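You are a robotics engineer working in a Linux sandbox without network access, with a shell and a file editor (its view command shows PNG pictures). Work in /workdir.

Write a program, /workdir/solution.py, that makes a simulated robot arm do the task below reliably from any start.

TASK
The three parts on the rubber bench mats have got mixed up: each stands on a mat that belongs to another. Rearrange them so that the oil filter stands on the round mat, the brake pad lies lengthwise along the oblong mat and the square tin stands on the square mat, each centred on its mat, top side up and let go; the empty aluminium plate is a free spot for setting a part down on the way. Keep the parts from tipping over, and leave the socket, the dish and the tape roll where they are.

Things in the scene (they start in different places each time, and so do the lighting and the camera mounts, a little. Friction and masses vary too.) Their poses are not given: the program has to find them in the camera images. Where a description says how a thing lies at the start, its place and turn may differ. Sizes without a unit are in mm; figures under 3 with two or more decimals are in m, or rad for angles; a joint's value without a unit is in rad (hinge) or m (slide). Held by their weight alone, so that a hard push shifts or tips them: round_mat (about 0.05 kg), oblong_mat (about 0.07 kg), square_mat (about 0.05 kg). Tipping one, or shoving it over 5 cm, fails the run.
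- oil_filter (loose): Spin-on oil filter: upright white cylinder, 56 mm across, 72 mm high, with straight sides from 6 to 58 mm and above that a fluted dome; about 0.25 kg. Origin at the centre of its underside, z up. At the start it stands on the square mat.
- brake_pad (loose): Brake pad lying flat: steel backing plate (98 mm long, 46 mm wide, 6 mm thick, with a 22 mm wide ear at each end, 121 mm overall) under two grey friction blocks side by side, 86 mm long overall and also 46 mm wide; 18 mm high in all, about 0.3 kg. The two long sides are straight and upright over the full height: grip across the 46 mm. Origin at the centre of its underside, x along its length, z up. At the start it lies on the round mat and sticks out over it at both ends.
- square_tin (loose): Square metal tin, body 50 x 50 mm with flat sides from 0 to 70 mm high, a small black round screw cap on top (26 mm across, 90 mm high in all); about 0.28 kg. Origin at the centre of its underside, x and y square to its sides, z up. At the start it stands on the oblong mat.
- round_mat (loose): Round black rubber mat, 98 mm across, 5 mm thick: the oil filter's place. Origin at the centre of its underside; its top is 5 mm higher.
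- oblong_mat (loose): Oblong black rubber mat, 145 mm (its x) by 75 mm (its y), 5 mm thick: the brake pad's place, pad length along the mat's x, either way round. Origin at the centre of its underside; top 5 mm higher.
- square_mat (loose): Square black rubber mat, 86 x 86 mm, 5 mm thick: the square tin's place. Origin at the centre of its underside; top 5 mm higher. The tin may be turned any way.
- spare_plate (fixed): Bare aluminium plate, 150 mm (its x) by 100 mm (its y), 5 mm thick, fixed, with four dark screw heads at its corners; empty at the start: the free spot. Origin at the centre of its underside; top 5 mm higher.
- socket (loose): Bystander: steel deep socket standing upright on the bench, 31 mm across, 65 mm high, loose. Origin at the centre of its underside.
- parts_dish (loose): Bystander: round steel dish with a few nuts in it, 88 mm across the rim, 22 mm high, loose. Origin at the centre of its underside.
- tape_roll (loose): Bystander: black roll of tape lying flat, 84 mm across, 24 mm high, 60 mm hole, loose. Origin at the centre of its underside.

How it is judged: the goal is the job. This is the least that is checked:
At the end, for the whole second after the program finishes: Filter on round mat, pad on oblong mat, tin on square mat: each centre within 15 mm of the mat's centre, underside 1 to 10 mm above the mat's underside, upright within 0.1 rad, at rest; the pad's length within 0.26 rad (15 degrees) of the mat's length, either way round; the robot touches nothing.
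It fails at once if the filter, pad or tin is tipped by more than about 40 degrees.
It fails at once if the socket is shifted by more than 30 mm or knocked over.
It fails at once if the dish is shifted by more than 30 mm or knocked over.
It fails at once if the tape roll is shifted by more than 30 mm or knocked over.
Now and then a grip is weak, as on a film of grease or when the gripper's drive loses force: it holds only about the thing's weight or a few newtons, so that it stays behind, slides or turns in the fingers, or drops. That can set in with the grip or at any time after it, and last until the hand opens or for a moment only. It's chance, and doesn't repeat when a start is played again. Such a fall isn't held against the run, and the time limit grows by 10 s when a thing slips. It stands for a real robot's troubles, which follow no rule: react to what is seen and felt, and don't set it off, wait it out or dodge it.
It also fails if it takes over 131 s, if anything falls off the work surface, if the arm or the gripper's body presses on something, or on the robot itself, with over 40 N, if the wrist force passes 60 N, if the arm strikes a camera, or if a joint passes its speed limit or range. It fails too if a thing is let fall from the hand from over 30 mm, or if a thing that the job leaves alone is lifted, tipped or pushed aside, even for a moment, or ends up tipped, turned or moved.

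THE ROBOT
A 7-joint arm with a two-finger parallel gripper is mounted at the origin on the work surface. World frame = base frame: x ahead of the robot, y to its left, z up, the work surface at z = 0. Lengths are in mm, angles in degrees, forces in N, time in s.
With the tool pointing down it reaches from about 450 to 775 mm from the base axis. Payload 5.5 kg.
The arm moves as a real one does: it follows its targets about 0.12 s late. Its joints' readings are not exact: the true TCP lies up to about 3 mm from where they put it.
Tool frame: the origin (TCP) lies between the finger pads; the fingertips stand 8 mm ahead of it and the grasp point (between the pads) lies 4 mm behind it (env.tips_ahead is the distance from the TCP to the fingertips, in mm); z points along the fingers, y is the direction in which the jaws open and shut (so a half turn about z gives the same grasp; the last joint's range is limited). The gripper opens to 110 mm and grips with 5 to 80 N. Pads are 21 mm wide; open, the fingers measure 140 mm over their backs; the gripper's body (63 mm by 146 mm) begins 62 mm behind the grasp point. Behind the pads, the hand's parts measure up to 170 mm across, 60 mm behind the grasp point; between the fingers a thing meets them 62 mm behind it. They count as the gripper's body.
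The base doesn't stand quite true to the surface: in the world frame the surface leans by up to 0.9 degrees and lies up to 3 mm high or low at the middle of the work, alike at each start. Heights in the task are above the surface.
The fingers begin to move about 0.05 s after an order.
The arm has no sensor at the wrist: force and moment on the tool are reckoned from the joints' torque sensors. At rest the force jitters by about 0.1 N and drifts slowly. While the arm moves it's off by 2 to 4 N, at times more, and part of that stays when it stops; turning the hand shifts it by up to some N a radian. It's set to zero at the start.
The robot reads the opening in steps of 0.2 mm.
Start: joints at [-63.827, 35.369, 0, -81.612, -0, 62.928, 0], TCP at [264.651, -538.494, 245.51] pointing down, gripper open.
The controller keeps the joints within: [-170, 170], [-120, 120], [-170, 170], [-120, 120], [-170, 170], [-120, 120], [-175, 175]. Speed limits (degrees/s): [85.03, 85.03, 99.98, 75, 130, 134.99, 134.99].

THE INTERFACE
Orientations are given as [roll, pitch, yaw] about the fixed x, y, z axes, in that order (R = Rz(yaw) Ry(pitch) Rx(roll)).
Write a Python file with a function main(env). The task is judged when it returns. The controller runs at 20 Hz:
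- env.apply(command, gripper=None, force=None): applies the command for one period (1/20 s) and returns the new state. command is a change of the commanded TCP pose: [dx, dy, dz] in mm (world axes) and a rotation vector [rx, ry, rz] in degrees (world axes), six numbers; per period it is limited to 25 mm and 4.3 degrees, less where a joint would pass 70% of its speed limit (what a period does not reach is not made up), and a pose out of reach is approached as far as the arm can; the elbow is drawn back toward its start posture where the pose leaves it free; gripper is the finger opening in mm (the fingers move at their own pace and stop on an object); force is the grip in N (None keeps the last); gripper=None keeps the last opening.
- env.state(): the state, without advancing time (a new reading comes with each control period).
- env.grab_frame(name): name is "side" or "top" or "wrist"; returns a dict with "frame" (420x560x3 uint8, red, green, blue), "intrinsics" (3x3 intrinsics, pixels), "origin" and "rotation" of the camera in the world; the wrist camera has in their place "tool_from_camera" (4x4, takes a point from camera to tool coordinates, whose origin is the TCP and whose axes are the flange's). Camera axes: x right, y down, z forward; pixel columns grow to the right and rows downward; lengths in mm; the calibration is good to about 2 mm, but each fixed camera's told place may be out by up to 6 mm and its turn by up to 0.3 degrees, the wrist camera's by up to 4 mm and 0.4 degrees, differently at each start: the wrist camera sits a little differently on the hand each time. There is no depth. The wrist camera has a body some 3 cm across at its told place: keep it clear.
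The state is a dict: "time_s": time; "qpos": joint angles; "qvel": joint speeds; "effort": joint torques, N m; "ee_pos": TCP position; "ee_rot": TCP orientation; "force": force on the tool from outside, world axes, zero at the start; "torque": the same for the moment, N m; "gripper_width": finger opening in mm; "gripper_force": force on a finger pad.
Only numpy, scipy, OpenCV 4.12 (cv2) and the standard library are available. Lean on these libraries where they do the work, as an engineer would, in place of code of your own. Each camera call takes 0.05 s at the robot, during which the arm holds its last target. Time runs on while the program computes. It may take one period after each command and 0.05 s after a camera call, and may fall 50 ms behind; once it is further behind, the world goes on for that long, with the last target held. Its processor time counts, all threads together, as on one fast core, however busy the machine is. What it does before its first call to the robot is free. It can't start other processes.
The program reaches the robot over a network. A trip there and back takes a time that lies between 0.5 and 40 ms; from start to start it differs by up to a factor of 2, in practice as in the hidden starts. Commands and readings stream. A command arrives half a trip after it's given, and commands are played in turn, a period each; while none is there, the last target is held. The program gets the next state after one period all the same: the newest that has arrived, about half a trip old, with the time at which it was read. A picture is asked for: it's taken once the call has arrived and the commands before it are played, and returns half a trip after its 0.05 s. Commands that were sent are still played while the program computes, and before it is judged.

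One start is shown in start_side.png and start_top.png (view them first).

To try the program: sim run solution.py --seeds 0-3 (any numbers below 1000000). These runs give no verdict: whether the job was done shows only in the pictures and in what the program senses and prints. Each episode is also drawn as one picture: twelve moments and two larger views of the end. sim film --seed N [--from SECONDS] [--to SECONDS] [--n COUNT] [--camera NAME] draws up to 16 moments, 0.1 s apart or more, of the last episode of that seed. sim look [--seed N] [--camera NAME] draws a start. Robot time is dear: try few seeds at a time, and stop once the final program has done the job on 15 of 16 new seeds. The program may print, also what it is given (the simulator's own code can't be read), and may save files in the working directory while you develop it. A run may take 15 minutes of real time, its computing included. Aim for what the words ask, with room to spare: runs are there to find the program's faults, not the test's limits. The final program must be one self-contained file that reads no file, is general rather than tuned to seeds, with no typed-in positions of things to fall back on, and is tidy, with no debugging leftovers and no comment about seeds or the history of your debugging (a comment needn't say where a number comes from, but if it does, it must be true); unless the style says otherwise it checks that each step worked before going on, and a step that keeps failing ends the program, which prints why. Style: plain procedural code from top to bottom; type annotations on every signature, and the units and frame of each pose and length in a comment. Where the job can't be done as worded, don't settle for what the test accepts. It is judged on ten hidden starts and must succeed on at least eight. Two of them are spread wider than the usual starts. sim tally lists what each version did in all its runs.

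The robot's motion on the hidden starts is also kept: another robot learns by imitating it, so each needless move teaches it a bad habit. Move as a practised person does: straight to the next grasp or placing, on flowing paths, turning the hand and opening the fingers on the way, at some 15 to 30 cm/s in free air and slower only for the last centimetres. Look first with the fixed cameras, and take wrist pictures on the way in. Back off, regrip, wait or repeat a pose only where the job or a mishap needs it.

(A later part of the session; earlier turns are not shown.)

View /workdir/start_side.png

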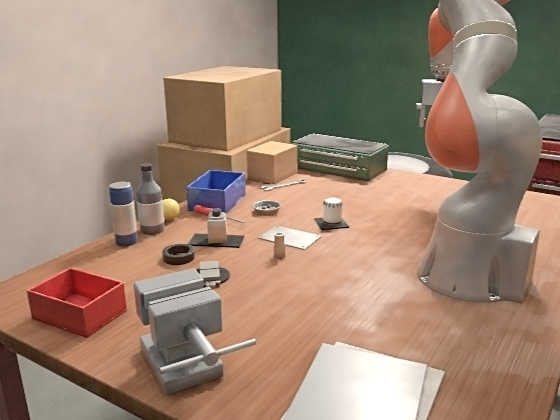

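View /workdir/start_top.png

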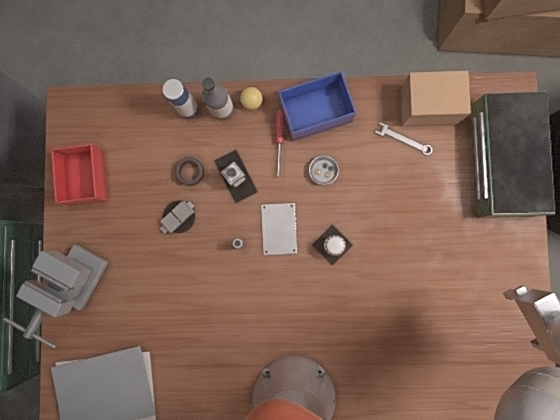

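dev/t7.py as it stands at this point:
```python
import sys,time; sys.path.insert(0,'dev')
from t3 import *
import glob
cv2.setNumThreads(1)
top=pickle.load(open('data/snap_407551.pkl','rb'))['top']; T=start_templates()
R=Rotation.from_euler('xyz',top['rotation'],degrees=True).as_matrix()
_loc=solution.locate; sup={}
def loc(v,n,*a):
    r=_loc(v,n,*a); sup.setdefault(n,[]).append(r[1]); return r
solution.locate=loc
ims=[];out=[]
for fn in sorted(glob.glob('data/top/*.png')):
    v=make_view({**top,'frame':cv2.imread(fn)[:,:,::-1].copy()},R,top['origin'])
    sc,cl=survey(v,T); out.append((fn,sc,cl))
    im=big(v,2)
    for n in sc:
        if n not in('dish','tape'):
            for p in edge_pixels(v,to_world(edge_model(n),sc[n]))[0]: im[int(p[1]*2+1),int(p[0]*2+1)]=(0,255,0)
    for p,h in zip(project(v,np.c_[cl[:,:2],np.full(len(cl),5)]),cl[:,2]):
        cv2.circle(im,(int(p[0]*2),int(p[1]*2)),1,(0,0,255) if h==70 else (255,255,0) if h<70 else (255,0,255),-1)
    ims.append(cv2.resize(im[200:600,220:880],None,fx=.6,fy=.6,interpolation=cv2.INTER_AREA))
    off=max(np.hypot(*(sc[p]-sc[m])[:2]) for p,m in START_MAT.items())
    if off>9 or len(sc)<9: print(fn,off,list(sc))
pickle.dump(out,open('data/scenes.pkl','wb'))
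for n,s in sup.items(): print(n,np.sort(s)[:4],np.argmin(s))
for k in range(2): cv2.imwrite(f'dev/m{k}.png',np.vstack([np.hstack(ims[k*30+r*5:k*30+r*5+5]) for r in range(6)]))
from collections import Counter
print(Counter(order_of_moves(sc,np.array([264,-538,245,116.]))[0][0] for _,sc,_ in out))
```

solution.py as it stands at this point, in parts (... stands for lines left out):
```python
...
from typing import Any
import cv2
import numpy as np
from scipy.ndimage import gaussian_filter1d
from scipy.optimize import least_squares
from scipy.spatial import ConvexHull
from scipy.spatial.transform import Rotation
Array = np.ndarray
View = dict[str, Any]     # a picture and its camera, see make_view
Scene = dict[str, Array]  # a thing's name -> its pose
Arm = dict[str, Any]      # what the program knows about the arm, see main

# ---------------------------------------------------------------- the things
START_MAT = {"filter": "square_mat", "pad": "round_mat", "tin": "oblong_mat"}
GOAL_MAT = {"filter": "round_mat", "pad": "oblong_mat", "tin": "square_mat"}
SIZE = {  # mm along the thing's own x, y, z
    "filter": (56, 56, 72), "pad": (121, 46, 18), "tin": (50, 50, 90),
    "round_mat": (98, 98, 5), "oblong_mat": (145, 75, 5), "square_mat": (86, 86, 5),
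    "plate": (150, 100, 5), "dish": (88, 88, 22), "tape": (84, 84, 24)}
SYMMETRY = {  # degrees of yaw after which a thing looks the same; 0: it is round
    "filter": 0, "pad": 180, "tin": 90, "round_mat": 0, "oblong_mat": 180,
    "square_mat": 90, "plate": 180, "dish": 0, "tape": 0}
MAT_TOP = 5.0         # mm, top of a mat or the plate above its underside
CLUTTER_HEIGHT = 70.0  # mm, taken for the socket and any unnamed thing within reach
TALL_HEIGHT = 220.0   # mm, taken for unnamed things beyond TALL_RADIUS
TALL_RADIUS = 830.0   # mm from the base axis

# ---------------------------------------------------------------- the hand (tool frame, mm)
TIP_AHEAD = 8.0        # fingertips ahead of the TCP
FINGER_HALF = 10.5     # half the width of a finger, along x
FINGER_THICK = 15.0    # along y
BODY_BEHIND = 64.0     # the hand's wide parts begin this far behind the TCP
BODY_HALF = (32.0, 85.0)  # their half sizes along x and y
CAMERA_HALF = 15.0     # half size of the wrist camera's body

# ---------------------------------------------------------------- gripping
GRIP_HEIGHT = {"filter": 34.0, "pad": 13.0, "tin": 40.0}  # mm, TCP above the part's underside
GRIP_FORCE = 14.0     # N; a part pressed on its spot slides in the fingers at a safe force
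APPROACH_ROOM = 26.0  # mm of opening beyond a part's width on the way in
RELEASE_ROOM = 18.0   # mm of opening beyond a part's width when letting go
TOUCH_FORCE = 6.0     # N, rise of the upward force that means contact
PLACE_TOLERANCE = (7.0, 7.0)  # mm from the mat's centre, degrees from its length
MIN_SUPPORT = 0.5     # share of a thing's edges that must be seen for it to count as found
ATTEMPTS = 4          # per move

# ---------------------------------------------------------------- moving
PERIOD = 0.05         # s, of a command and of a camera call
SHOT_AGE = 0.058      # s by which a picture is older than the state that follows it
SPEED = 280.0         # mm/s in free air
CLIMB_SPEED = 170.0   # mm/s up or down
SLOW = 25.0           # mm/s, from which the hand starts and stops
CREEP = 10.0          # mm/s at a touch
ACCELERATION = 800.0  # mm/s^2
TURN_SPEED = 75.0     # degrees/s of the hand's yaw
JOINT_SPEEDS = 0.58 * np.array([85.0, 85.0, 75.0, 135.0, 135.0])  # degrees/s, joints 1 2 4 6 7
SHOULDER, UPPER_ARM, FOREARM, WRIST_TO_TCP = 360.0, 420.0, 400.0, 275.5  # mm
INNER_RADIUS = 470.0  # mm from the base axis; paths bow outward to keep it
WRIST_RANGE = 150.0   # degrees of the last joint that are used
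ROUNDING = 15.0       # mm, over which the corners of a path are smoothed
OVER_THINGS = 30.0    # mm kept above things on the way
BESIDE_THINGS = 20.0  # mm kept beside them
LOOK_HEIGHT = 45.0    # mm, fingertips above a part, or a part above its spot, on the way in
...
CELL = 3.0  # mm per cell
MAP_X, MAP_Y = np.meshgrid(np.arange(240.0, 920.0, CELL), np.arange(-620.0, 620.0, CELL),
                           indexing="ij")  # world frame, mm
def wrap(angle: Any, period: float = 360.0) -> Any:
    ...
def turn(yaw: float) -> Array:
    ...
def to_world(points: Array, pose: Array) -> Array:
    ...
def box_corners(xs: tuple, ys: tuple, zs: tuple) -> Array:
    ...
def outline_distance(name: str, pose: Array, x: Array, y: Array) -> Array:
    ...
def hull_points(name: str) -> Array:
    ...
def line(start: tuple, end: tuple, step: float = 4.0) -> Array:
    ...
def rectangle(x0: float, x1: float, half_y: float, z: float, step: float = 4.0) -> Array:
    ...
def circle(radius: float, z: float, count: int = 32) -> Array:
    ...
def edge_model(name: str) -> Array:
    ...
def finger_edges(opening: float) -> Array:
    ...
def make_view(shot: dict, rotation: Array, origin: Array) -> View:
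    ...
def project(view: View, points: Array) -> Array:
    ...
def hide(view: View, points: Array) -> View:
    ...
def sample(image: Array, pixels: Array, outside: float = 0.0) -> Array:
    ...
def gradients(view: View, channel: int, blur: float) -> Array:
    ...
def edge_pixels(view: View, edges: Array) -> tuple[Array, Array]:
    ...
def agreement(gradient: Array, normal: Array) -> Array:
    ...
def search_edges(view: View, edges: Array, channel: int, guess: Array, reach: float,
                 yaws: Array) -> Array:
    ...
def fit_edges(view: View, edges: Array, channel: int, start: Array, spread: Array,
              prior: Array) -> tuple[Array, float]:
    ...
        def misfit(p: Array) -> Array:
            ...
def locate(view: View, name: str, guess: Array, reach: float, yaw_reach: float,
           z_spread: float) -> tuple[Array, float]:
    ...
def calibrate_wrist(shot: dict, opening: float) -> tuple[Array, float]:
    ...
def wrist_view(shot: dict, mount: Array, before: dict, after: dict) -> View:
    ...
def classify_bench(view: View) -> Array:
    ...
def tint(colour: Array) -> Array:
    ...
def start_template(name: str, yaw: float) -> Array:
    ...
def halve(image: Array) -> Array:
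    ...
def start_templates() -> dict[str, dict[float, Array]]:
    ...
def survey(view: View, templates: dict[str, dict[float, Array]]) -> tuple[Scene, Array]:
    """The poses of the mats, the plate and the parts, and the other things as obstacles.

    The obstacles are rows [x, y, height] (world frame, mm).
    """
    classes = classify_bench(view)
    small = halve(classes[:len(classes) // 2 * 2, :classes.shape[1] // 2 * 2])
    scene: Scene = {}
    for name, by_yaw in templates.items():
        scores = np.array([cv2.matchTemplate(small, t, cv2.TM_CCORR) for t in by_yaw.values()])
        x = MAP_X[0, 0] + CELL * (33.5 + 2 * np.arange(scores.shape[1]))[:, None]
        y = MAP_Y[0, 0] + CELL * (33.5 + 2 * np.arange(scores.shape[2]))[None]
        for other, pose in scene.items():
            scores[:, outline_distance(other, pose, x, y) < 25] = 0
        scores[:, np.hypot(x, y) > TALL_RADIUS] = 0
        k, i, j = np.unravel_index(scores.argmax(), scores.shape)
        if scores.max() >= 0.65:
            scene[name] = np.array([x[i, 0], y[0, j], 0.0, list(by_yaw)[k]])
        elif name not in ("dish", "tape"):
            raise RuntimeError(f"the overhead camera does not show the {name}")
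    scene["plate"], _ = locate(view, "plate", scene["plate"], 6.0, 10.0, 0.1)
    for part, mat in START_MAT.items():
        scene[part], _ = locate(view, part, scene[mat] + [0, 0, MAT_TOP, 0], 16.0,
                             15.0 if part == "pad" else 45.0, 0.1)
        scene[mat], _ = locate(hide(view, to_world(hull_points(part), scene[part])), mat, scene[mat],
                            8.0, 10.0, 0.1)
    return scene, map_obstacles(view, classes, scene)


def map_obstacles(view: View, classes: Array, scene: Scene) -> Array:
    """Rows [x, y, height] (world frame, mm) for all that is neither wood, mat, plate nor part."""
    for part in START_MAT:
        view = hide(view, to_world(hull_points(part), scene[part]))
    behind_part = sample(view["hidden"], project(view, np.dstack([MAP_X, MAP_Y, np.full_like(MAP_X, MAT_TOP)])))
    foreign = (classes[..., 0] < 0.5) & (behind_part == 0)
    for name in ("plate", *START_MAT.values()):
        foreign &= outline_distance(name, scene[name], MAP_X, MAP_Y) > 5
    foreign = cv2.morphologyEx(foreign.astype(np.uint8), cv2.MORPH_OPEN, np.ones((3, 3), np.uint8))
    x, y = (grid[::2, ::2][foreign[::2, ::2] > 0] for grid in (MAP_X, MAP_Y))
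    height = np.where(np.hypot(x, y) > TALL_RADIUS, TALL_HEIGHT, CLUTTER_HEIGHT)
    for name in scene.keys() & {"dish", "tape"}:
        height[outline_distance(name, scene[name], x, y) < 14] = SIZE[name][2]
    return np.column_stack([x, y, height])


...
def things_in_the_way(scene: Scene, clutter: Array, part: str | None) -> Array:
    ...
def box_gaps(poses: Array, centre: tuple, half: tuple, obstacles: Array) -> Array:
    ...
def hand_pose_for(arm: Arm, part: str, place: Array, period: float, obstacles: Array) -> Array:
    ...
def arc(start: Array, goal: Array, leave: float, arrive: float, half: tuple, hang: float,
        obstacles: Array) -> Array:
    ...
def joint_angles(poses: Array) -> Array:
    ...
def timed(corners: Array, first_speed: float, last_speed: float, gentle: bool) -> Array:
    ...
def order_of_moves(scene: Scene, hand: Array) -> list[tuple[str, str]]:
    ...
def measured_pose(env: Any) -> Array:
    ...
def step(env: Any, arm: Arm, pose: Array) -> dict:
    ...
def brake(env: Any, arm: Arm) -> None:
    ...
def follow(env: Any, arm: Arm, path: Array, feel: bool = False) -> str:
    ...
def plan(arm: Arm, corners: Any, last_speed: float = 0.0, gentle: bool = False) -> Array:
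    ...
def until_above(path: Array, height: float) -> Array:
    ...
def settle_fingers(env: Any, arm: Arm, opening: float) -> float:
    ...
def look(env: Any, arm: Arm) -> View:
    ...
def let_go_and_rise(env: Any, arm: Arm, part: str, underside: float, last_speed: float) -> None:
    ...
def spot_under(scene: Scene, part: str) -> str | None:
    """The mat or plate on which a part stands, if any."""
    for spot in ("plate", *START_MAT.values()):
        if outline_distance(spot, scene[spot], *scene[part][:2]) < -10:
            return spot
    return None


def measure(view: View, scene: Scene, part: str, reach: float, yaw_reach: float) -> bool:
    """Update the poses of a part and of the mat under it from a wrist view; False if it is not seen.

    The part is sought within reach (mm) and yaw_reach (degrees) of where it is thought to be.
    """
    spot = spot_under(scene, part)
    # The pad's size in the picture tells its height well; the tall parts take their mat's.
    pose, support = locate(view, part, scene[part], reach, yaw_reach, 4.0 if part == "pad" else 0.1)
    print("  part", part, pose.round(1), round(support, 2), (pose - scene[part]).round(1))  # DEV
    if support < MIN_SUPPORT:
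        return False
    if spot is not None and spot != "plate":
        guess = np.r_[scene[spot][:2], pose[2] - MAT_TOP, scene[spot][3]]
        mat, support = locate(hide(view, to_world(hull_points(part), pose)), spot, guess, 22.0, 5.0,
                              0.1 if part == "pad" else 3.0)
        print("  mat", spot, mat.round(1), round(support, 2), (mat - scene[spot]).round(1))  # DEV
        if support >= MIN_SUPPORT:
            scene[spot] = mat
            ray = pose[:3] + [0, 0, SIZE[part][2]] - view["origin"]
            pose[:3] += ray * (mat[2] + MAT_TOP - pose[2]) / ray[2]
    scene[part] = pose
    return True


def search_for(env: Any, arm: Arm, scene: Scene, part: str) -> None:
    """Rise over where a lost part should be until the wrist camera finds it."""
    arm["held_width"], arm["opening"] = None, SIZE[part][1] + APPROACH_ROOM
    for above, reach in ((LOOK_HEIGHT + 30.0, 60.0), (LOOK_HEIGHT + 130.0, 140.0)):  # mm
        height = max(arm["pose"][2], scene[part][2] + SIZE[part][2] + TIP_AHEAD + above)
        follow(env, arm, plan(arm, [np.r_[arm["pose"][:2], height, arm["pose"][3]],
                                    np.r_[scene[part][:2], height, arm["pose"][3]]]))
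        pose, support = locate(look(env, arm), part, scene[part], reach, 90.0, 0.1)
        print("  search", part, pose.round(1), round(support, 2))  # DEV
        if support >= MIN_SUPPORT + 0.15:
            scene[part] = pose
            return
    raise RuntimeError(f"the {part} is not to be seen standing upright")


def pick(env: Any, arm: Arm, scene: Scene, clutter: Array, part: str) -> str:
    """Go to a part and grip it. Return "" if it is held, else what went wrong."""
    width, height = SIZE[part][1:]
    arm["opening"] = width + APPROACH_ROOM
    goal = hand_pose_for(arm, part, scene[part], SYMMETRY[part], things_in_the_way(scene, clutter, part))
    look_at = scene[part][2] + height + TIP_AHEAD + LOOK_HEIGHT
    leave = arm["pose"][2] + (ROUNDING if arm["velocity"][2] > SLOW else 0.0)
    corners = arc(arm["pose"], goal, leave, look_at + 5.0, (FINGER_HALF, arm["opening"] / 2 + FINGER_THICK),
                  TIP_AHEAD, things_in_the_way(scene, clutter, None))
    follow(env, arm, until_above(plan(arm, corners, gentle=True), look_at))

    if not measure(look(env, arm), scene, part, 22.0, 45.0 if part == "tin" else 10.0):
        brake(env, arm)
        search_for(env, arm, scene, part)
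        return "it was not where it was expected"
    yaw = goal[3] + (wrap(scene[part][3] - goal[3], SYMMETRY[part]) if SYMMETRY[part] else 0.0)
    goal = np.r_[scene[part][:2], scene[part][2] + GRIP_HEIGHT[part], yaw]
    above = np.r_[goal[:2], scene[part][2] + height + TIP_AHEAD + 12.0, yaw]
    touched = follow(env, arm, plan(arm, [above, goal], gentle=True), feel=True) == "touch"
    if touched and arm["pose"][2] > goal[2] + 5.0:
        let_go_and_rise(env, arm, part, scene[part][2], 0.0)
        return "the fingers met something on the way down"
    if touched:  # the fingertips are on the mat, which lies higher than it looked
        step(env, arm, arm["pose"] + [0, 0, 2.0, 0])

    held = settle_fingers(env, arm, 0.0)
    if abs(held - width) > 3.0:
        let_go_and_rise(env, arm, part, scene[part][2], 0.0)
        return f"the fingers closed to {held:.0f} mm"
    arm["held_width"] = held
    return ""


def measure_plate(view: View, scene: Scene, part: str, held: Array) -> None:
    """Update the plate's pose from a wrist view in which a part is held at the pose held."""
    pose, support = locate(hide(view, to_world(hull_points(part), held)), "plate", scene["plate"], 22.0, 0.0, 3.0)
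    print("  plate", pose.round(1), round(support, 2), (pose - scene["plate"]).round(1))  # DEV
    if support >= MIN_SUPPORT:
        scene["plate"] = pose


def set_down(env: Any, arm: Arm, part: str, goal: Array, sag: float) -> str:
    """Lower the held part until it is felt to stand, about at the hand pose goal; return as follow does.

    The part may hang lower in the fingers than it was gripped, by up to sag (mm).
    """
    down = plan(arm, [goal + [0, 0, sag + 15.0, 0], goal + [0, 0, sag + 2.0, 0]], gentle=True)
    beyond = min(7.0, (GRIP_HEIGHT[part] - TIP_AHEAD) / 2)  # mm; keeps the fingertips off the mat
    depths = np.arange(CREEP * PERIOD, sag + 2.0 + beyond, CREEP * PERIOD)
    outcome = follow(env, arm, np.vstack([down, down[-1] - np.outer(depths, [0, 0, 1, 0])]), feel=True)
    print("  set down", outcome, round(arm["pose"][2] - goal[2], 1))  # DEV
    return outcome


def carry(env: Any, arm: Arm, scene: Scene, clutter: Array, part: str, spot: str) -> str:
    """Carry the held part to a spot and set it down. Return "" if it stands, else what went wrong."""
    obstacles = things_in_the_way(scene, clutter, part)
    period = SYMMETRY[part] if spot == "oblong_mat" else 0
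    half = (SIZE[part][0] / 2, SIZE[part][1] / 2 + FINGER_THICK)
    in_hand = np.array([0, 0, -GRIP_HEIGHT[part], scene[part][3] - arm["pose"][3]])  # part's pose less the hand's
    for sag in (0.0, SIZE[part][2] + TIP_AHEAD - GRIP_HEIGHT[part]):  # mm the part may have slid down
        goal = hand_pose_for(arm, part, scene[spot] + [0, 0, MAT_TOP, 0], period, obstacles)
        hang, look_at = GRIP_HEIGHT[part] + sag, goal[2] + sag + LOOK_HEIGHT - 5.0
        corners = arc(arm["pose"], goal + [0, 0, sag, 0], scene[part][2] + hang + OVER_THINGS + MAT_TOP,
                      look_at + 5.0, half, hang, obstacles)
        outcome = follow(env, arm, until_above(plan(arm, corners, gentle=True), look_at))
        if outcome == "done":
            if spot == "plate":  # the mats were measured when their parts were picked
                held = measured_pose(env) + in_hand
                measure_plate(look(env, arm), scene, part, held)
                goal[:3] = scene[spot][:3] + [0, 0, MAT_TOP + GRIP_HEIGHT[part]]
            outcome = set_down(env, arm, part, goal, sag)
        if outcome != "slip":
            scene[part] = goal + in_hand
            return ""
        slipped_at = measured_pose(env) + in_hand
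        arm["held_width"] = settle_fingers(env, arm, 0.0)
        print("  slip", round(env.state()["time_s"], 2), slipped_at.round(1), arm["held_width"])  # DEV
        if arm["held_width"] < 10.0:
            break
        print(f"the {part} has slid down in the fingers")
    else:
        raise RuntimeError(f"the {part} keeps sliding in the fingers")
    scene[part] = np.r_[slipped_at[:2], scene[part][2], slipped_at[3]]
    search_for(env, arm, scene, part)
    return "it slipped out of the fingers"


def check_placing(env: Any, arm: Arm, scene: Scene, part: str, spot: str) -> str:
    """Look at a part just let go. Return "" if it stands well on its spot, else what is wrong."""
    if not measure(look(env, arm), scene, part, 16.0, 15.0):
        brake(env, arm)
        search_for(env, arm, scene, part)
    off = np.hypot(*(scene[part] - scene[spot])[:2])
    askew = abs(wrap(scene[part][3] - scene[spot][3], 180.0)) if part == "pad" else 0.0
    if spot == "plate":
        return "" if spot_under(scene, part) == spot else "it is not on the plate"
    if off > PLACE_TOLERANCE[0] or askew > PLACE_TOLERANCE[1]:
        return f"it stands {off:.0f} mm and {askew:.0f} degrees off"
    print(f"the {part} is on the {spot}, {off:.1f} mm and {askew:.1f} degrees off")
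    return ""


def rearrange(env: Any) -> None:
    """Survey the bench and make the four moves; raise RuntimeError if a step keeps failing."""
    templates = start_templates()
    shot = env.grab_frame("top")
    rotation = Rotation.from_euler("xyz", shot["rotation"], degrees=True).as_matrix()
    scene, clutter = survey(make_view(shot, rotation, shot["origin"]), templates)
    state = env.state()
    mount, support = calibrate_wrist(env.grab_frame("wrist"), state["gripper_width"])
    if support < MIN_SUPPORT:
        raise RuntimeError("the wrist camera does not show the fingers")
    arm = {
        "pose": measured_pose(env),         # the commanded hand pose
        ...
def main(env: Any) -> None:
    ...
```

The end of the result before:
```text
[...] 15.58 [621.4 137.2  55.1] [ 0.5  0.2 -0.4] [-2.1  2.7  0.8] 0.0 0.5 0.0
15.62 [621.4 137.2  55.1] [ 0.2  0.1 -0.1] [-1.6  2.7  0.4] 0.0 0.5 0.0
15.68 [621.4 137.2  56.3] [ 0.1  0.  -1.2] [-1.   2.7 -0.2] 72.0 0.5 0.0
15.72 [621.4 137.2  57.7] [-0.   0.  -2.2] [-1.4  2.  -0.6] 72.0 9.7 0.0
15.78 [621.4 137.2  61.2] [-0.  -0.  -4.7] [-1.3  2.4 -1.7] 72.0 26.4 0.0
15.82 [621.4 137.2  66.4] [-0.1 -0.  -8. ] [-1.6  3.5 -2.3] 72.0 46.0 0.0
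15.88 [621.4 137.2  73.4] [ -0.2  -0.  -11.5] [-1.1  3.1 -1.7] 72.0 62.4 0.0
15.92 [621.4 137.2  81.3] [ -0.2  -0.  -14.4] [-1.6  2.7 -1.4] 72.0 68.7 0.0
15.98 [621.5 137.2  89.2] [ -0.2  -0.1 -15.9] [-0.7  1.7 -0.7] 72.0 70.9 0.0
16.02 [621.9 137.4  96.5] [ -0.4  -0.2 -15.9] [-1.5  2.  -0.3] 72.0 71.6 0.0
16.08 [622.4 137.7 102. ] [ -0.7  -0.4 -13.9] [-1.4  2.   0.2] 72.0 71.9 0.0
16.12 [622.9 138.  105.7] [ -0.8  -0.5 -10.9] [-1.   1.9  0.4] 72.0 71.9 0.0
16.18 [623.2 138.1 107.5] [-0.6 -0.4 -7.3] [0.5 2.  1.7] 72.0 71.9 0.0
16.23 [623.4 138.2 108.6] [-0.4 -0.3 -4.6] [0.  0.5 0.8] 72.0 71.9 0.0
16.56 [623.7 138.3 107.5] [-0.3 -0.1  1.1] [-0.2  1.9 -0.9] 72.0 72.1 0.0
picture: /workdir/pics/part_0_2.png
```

```bash
cd /workdir; python3 - <<'E'
s=open('solution.py').read()
def rep(a,b):
    global s
    assert s.count(a)==1,(a,s.count(a)); s=s.replace(a,b)
rep('{"filter": 34.0, "pad": 13.0, "tin": 40.0}','{"filter": 36.0, "pad": 13.0, "tin": 44.0}')
# survey
rep('''        if scores.max() >= 0.65:
''','''        if scores.max() >= (0.8 if name in LOW_BYSTANDERS else 0.6):
''')
rep('elif name not in ("dish", "tape"):','elif name not in LOW_BYSTANDERS:  # one that is missed counts as clutter')
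rep('scene.keys() & {"dish", "tape"}','scene.keys() & LOW_BYSTANDERS')
rep('MAT_TOP = 5.0 ','LOW_BYSTANDERS = {"dish", "tape"}\nMAT_TOP = 5.0 ')
rep('''    for part, mat in START_MAT.items():
        scene[part], _''','''    scene["oblong_mat"], _ = locate(view, "oblong_mat", scene["oblong_mat"], 30.0, 10.0, 0.1)
    for part, mat in START_MAT.items():
        scene[part], _''')
a=s.index("def set_down("); b=s.index("def check_placing")
s=s[:a]+'''def set_down(env: Any, arm: Arm, part: str, goal: Array, sag: float) -> str:
    """Lower the held part until it is felt to stand; return as follow does.

    As it was gripped, it stands when the hand is at the pose goal; it may have slid down by sag (mm).
    """
    slow_from = goal + [0, 0, sag + 2.0, 0]
    halfway = np.r_[goal[:2], (arm["pose"][2] + slow_from[2]) / 2, goal[3]]
    # The creep ends before the fingertips could meet the mat, or the tin's lid after a slide.
    depth = 14.0 if sag else 2.0 + min(7.0, (GRIP_HEIGHT[part] - TIP_AHEAD) / 2)  # mm
    creep = slow_from - np.outer(np.arange(CREEP * PERIOD, depth, CREEP * PERIOD), [0, 0, 1, 0])
    outcome = follow(env, arm, np.vstack([plan(arm, [halfway, slow_from], gentle=True), creep]), feel=True)
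    print("  set down", outcome, round(arm["pose"][2] - goal[2], 1))  # DEV
    return outcome


def transfer(env: Any, arm: Arm, scene: Scene, clutter: Array, part: str, spot: str,
             in_hand: Array, sag: float) -> str:
    """Take the held part over to a spot and set it down; return as follow does.

    in_hand is the part's pose less the hand's as it was gripped; it may have slid down by sag (mm).
    """
    obstacles = things_in_the_way(scene, clutter, part)
    length, width, height = SIZE[part]
    hang = sag - in_hand[2]  # mm, the part's underside below the TCP
    # The fingers travel above the top of a part that has stayed behind or dropped.
    travel = max(hang + MAT_TOP + OVER_THINGS, height + TIP_AHEAD + 12.0)  # mm, TCP above a mat
    goal = hand_pose_for(arm, part, scene[spot] + [0, 0, MAT_TOP, 0], 180 if part == "pad" else 0, obstacles)
    goal[2] = scene[spot][2] + MAT_TOP - in_hand[2]
    arrive = scene[spot][2] + MAT_TOP + max(travel, hang + LOOK_HEIGHT)
    corners = arc(arm["pose"], goal + [0, 0, sag, 0], scene[part][2] + travel, arrive,
                  (length / 2, width / 2 + FINGER_THICK), hang, obstacles)
    if follow(env, arm, until_above(plan(arm, corners, gentle=True), arrive - 5.0)) == "slip":
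        return "slip"
    if spot == "plate":  # the mats were measured when their parts were picked
        held = measured_pose(env) + in_hand
        measure_plate(look(env, arm), scene, part, held)
        goal[:3] = scene[spot][:3] + [0, 0, MAT_TOP - in_hand[2]]
    outcome = set_down(env, arm, part, goal, sag)
    if outcome != "slip":
        scene[part] = goal + in_hand
    return outcome


def carry(env: Any, arm: Arm, scene: Scene, clutter: Array, part: str, spot: str) -> str:
    """Bring the part just gripped to a spot, minding slips. Return "" if it stands, else what went wrong."""
    gripped_at = arm["pose"]
    in_hand = scene[part] - gripped_at
    sag = SIZE[part][2] + TIP_AHEAD + in_hand[2]  # mm it can slide down before it is out of the fingers
    outcome = transfer(env, arm, scene, clutter, part, spot, in_hand, 0.0)
    for _ in range(ATTEMPTS):
        if outcome != "slip":
            return ""
        slipped_at = measured_pose(env) + in_hand
        arm["held_width"] = settle_fingers(env, arm, 0.0)
        print("  slip", round(env.state()["time_s"], 2), slipped_at.round(1), arm["held_width"])  # DEV
        if arm["held_width"] < 10.0:
            scene[part] = slipped_at
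            search_for(env, arm, scene, part)
            return "it slipped out of the fingers"
        if np.hypot(*(arm["pose"] - gripped_at)[:2]) > 40.0:
            print(f"the {part} has slid down in the fingers")
            outcome = transfer(env, arm, scene, clutter, part, spot, in_hand, sag)
        elif set_down(env, arm, part, gripped_at, sag) != "slip":
            let_go_and_rise(env, arm, part, scene[part][2], 0.0)
            return "it slid down in the fingers at the lift"
    raise RuntimeError(f"the {part} keeps sliding in the fingers")


'''+s[b:]
a=s.index("def search_for("); b=s.index("def pick(")
s=s[:a]+'''def search_for(env: Any, arm: Arm, scene: Scene, part: str) -> None:
    """Rise over where a lost part should be until the wrist camera finds it."""
    arm["held_width"], arm["opening"] = None, SIZE[part][1] + APPROACH_ROOM
    scene[part][2] = standing_height(scene, part)
    for above, reach in ((LOOK_HEIGHT + 15.0, 50.0), (LOOK_HEIGHT + 130.0, 140.0)):  # mm
        height = max(arm["pose"][2], scene[part][2] + SIZE[part][2] + TIP_AHEAD + above)
        follow(env, arm, plan(arm, [np.r_[arm["pose"][:2], height, arm["pose"][3]],
                                    np.r_[scene[part][:2], height, arm["pose"][3]]]))
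        pose, support = locate(look(env, arm), part, scene[part], reach, 90.0, 0.1)
        print("  search", part, pose.round(1), round(support, 2))  # DEV
        if support >= SURE_SUPPORT:
            scene[part] = pose
            scene[part][2] = standing_height(scene, part)
            return
    raise RuntimeError(f"the {part} is not to be seen standing upright")


'''+s[b:]
rep('''def measure(view''','''def standing_height(scene: Scene, part: str) -> float:
    """The height (world frame, mm) of the mat, plate or bench under a part."""
    spot = spot_under(scene, part)
    if spot is not None:
        return scene[spot][2] + MAT_TOP
    return scene[min(SPOTS, key=lambda name: np.hypot(*(scene[name] - scene[part])[:2]))][2]


def measure(view''')
rep('for spot in ("plate", *START_MAT.values()):','for spot in SPOTS:')
rep('for name in ("plate", *START_MAT.values()):','for name in SPOTS:')
rep('SIZE = {  # mm','SPOTS = ("plate", *START_MAT.values())\nSIZE = {  # mm')
rep('ATTEMPTS = 4 ','SURE_SUPPORT = 0.62   # the same for a thing that is sought far and wide\nATTEMPTS = 4 ')
rep('''    goal = np.r_[scene[part][:2], scene[part][2] + GRIP_HEIGHT[part], yaw]
''','''    spare = 0.0 if spot_under(scene, part) else 3.0  # mm; on the bench, a mat may lie under a finger
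    goal = np.r_[scene[part][:2], scene[part][2] + GRIP_HEIGHT[part] + spare, yaw]
''')
open('solution.py','w').write(s)
E
python3 dev/t7.py; cat solution.py dev/rec.py > dev/run.py; sim run dev/run.py --seeds 100-103
```

```text
data/top/116.png 15.743487289288842 ['plate', 'dish', 'oblong_mat', 'round_mat', 'square_mat', 'tape', 'filter', 'pad', 'tin']
data/top/129.png 11.082249157329063 ['plate', 'dish', 'oblong_mat', 'round_mat', 'square_mat', 'tape', 'filter', 'pad', 'tin']
data/top/133.png 9.094133056740265 ['plate', 'dish', 'oblong_mat', 'round_mat', 'square_mat', 'filter', 'pad', 'tin']
data/top/135.png 16.16923706328415 ['plate', 'dish', 'oblong_mat', 'round_mat', 'square_mat', 'tape', 'filter', 'pad', 'tin']
data/top/144.png 3.610223520971686 ['plate', 'dish', 'oblong_mat', 'round_mat', 'square_mat', 'filter', 'pad', 'tin']
data/top/153.png 9.202025483446253 ['plate', 'dish', 'oblong_mat', 'round_mat', 'square_mat', 'tape', 'filter', 'pad', 'tin']
data/top/158.png 5.120309625286248 ['plate', 'dish', 'oblong_mat', 'round_mat', 'square_mat', 'filter', 'pad', 'tin']
plate [0.87 0.96 0.96 0.97] 43
oblong_mat [0.8  0.83 0.9  0.9 ] 33
filter [0.42 0.48 0.5  0.56] 41
square_mat [1. 1. 1. 1.] 0
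pad [0.81 0.81 0.83 0.84] 47
round_mat [0.97 0.97 0.97 1.  ] 46
tin [0.41 0.69 0.69 0.7 ] 16
Counter({'pad': 22, 'tin': 21, 'filter': 17})
seed 100: ran (25.39 s, 0.27 s of it while the program computed)
  peaks (forces smoothed over 0.04 s; joint_speed as a share of its limit): {'wrist_N': 21.44, 'joint_speed': 0.57}
  printed:
      part pad [ 620.  -187.1    8.6    9.4] 0.93 [ 6.4  7.6  3.6 -0.1]
      mat round_mat [ 6.205e+02 -1.867e+02  6.000e-01  1.500e+01] 1.0 [5.1 8.  0.6 0. ]
      plate [ 416.2 -136.3    1.5  170.4] 1.0 [ 3.3  7.9  1.5 -0.4]
      set down touch -0.1
      part pad [ 414.  -135.9    7.6   -9. ] 0.83 [-2.2  0.4  1.   0.2]
      part filter [518.7 193.3  12.5  75. ] 0.93 [5.2 8.9 7.5 0. ]
      mat square_mat [515.6 196.    2.5  69.5] 0.96 [ 5.  11.2  2.5 -0.7]
      set down touch 0.3
      part filter [ 621.1 -187.    10.2   75. ] 0.96 [ 0.6 -0.3  4.6 -0. ]
      mat round_mat [ 619.7 -187.3    2.5   15. ] 0.97 [-0.8 -0.6  1.9 -0. ]
    the filter is on the round_mat, 0.8 mm and 0.0 degrees off
      part tin [673.3 111.5   5.1   8. ] 0.59 [ 3.9 12.3  0.1 -1.6]
      mat oblong_mat [672.6 109.8   1.6  37.5] 0.97 [ 5.5 10.1  1.6 -0.2]
      set down touch 0.3
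      part tin [510.3 195.9   2.2   8.9] 0.69 [-5.3 -0.1 -5.3  0.9]
      mat square_mat [514.5 194.    2.3  69.9] 1.0 [-1.1 -2.  -0.2  0.4]
    the tin is on the square_mat, 2.1 mm and 0.0 degrees off
      part pad [ 413.8 -138.3    5.9   -9.4] 0.79 [-0.2 -2.4 -1.6 -0.4]
      set down touch 0.9
      part pad [673.1 110.3   9.3  37.7] 1.0 [0.5 0.5 2.7 0.2]
      mat oblong_mat [672.4 108.8   4.1  37.4] 1.0 [-0.2 -1.   2.5 -0.1]
    the pad is on the oblong_mat, 1.5 mm and 0.3 degrees off
    done: each part stands on its own mat
    /workdir/data/run_43464.pkl
seed 101: ran (24.74 s, 0.28 s of it while the program computed)
  peaks (forces smoothed over 0.04 s; joint_speed as a share of its limit): {'wrist_N': 22.15, 'joint_speed': 0.57}
  printed:
      part pad [ 522.8 -189.7    7.6   62.6] 1.0 [ 1.3 -0.3  2.6 -0.4]
      mat round_mat [ 5.268e+02 -1.863e+02  4.000e-01  6.000e+01] 1.0 [ 2.  -0.4  0.4  0. ]
      plate [478.7 290.9  -0.5   8.2] 0.89 [ 0.8  2.3 -0.5 -0.7]
      set down touch 3.9
      part pad [479.  290.4   9.2 189.2] 0.88 [ 0.3 -0.4  4.7  0.2]
      part filter [659.4 163.    8.7  15. ] 0.9 [ 2.1 -1.7  3.7  0. ]
      mat square_mat [657.6 164.5   2.6  16.2] 0.98 [ 1.6  0.1  2.6 -0.3]
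      set down touch 0.9
      part filter [ 527.6 -186.3    6.8   15. ] 0.92 [ 0.8 -0.   1.4  0. ]
      mat round_mat [ 5.261e+02 -1.870e+02  1.000e-01  6.000e+01] 1.0 [-0.7 -0.8 -0.3 -0. ]
    the filter is on the round_mat, 1.0 mm and 0.0 degrees off
      part tin [472.5 -46.8   5.  195. ] 0.88 [ 0.6 -0.4 -0.   0.4]
      mat oblong_mat [472.9 -46.2   2.7 166.9] 1.0 [ 2.  -0.2  2.7 -0.8]
      set down touch 1.5
      part tin [657.2 164.    7.5 193.8] 0.83 [-0.4 -0.5 -0.1 -1.2]
      mat square_mat [657.7 164.5   2.   16.2] 1.0 [ 0.1  0.1 -0.7 -0. ]
    the tin is on the square_mat, 1.0 mm and 0.0 degrees off
      part pad [480.3 289.6  10.3 189.1] 0.72 [ 1.3 -0.8  1.2 -0. ]
      set down touch 0.9
      part pad [472.6 -46.4   8.6 166.8] 1.0 [-0.4 -0.2  0.8 -0.1]
      mat oblong_mat [472.1 -45.9   2.2 166.8] 1.0 [-0.9  0.3 -0.5 -0.1]
    the pad is on the oblong_mat, 0.2 mm and 0.0 degrees off
    done: each part stands on its own mat
    /workdir/data/run_42243.pkl
seed 102: ran (29.6 s, 0.28 s of it while the program computed)
  peaks (forces smoothed over 0.04 s; joint_speed as a share of its limit): {'wrist_N': 21.5, 'joint_speed': 0.57}
  printed:
      part tin [ 449.3 -132.9    5.     5.2] 0.74 [-3.8 -4.3 -0.  -1.4]
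      mat oblong_mat [ 452.3 -130.     1.6    5.7] 1.0 [-3.6 -5.   1.6 -0.3]
      plate [ 4.864e+02 -3.695e+02  4.000e-01  4.720e+01] 1.0 [-5.2 -4.3  0.4 -0.1]
      set down touch 0.8
      part tin [ 486.8 -367.     1.2    6.7] 0.82 [ 0.3  2.6 -4.2  1.5]
      part pad [706.8 101.1   8.   -6.2] 0.95 [-5.1 -4.9  3.  -0.7]
      mat round_mat [707.3 105.2   2.1   0. ] 1.0 [-3.2 -4.9  2.1  0. ]
      set down touch -0.1
      part pad [ 452.9 -130.1    8.3    5.7] 1.0 [ 0.6 -0.1  1.6 -0. ]
      mat oblong_mat [ 452.5 -129.6    3.2    5.9] 1.0 [0.2 0.4 1.6 0.2]
    the pad is on the oblong_mat, 0.6 mm and 0.3 degrees off
      part filter [415.5 248.8   9.   75. ] 0.94 [-1.4 -4.8  4.  -0. ]
      mat square_mat [414.5 247.9   4.5  75.8] 1.0 [-1.9 -3.8  4.5 -0.2]
      set down touch 1.6
      part filter [707. 105.   7.  75.] 0.77 [-0.3 -0.3 -0.1  0. ]
      mat round_mat [707.2 105.3  -0.    0. ] 1.0 [-0.   0.  -2.2 -0. ]
    the filter is on the round_mat, 1.3 mm and 0.0 degrees off
      part tin [ 482.6 -370.    -3.5    5.5] 0.87 [-4.2 -3.  -4.7 -1.3]
      set down done -6.5
      part tin [416.4 247.8   4.7   7.1] 0.78 [ 1.9 -0.  -4.9  1.7]
      mat square_mat [414.2 247.8   3.8  75.8] 0.98 [-0.3 -0.  -0.8  0. ]
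    the tin is on the square_mat, 4.1 mm and 0.0 degrees off
    done: each part stands on its own mat
    /workdir/data/run_41744.pkl
seed 103: ran (27.99 s, 0.23 s of it while the program computed)
  peaks (forces smoothed over 0.04 s; joint_speed as a share of its limit): {'wrist_N': 26.62, 'joint_speed': 0.57}
  printed:
      part filter [ 579.6 -130.2    8.4   30. ] 0.83 [ -0.9 -12.9   3.4   0. ]
      mat square_mat [ 580.5 -125.6    1.3   21.7] 1.0 [  1.5 -11.5   1.3  -0.3]
      plate [ 581.8 -314.4    1.1  152.8] 1.0 [  1.3 -12.3   1.1  -0.6]
      set down touch -0.1
      part filter [ 582.2 -314.7    6.    30. ] 0.75 [ 0.3 -0.4 -0.   0. ]
      part tin [687.9  90.3   4.9 -24.8] 0.78 [ 1.2 -8.7 -0.1 -0.2]
      mat oblong_mat [690.4  93.3   3.   14.7] 1.0 [  2.1 -10.7   3.   -0.1]
      set down touch 1.1
      part tin [ 580.2 -125.3    6.2  -26.8] 0.66 [-0.4  0.4 -0.  -2.1]
      mat square_mat [ 580.5 -125.6    1.6   21.7] 0.98 [-0.1  0.   0.3  0.1]
    the tin is on the square_mat, 0.3 mm and 0.0 degrees off
      part pad [435.8 219.5   9.4  16.6] 0.95 [ 1.4 -9.3  4.4 -0.4]
      mat round_mat [433.6 218.9   4.4  15. ] 1.0 [ 1.6 -9.5  4.4  0. ]
      set down touch 0.7
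      part pad [690.3  93.3   7.7  14.7] 1.0 [-0.  -0.  -0.3  0. ]
      mat oblong_mat [690.2  93.5   2.6  14.6] 1.0 [-0.1  0.2 -0.5 -0.1]
    the pad is on the oblong_mat, 0.2 mm and 0.1 degrees off
      part filter [ 582.2 -314.4    6.    30. ] 0.9 [ 0.1  0.3 -0.   0. ]
      set down touch -0.0
      part filter [434.  218.4   9.4  30. ] 0.88 [ 0.4 -0.5  0.   0. ]
      mat round_mat [433.2 218.9   3.3  15. ] 0.93 [-0.4 -0.  -1.1  0. ]
    the filter is on the round_mat, 0.6 mm and 0.0 degrees off
    done: each part stands on its own mat
    /workdir/data/run_42811.pkl
seed 100 drawn, picture: /workdir/pics/film_13_100.png
seed 101 drawn, picture: /workdir/pics/film_13_101.png
seed 102 drawn, picture: /workdir/pics/film_13_102.png
seed 103 drawn, picture: /workdir/pics/film_13_103.png
4 run
```

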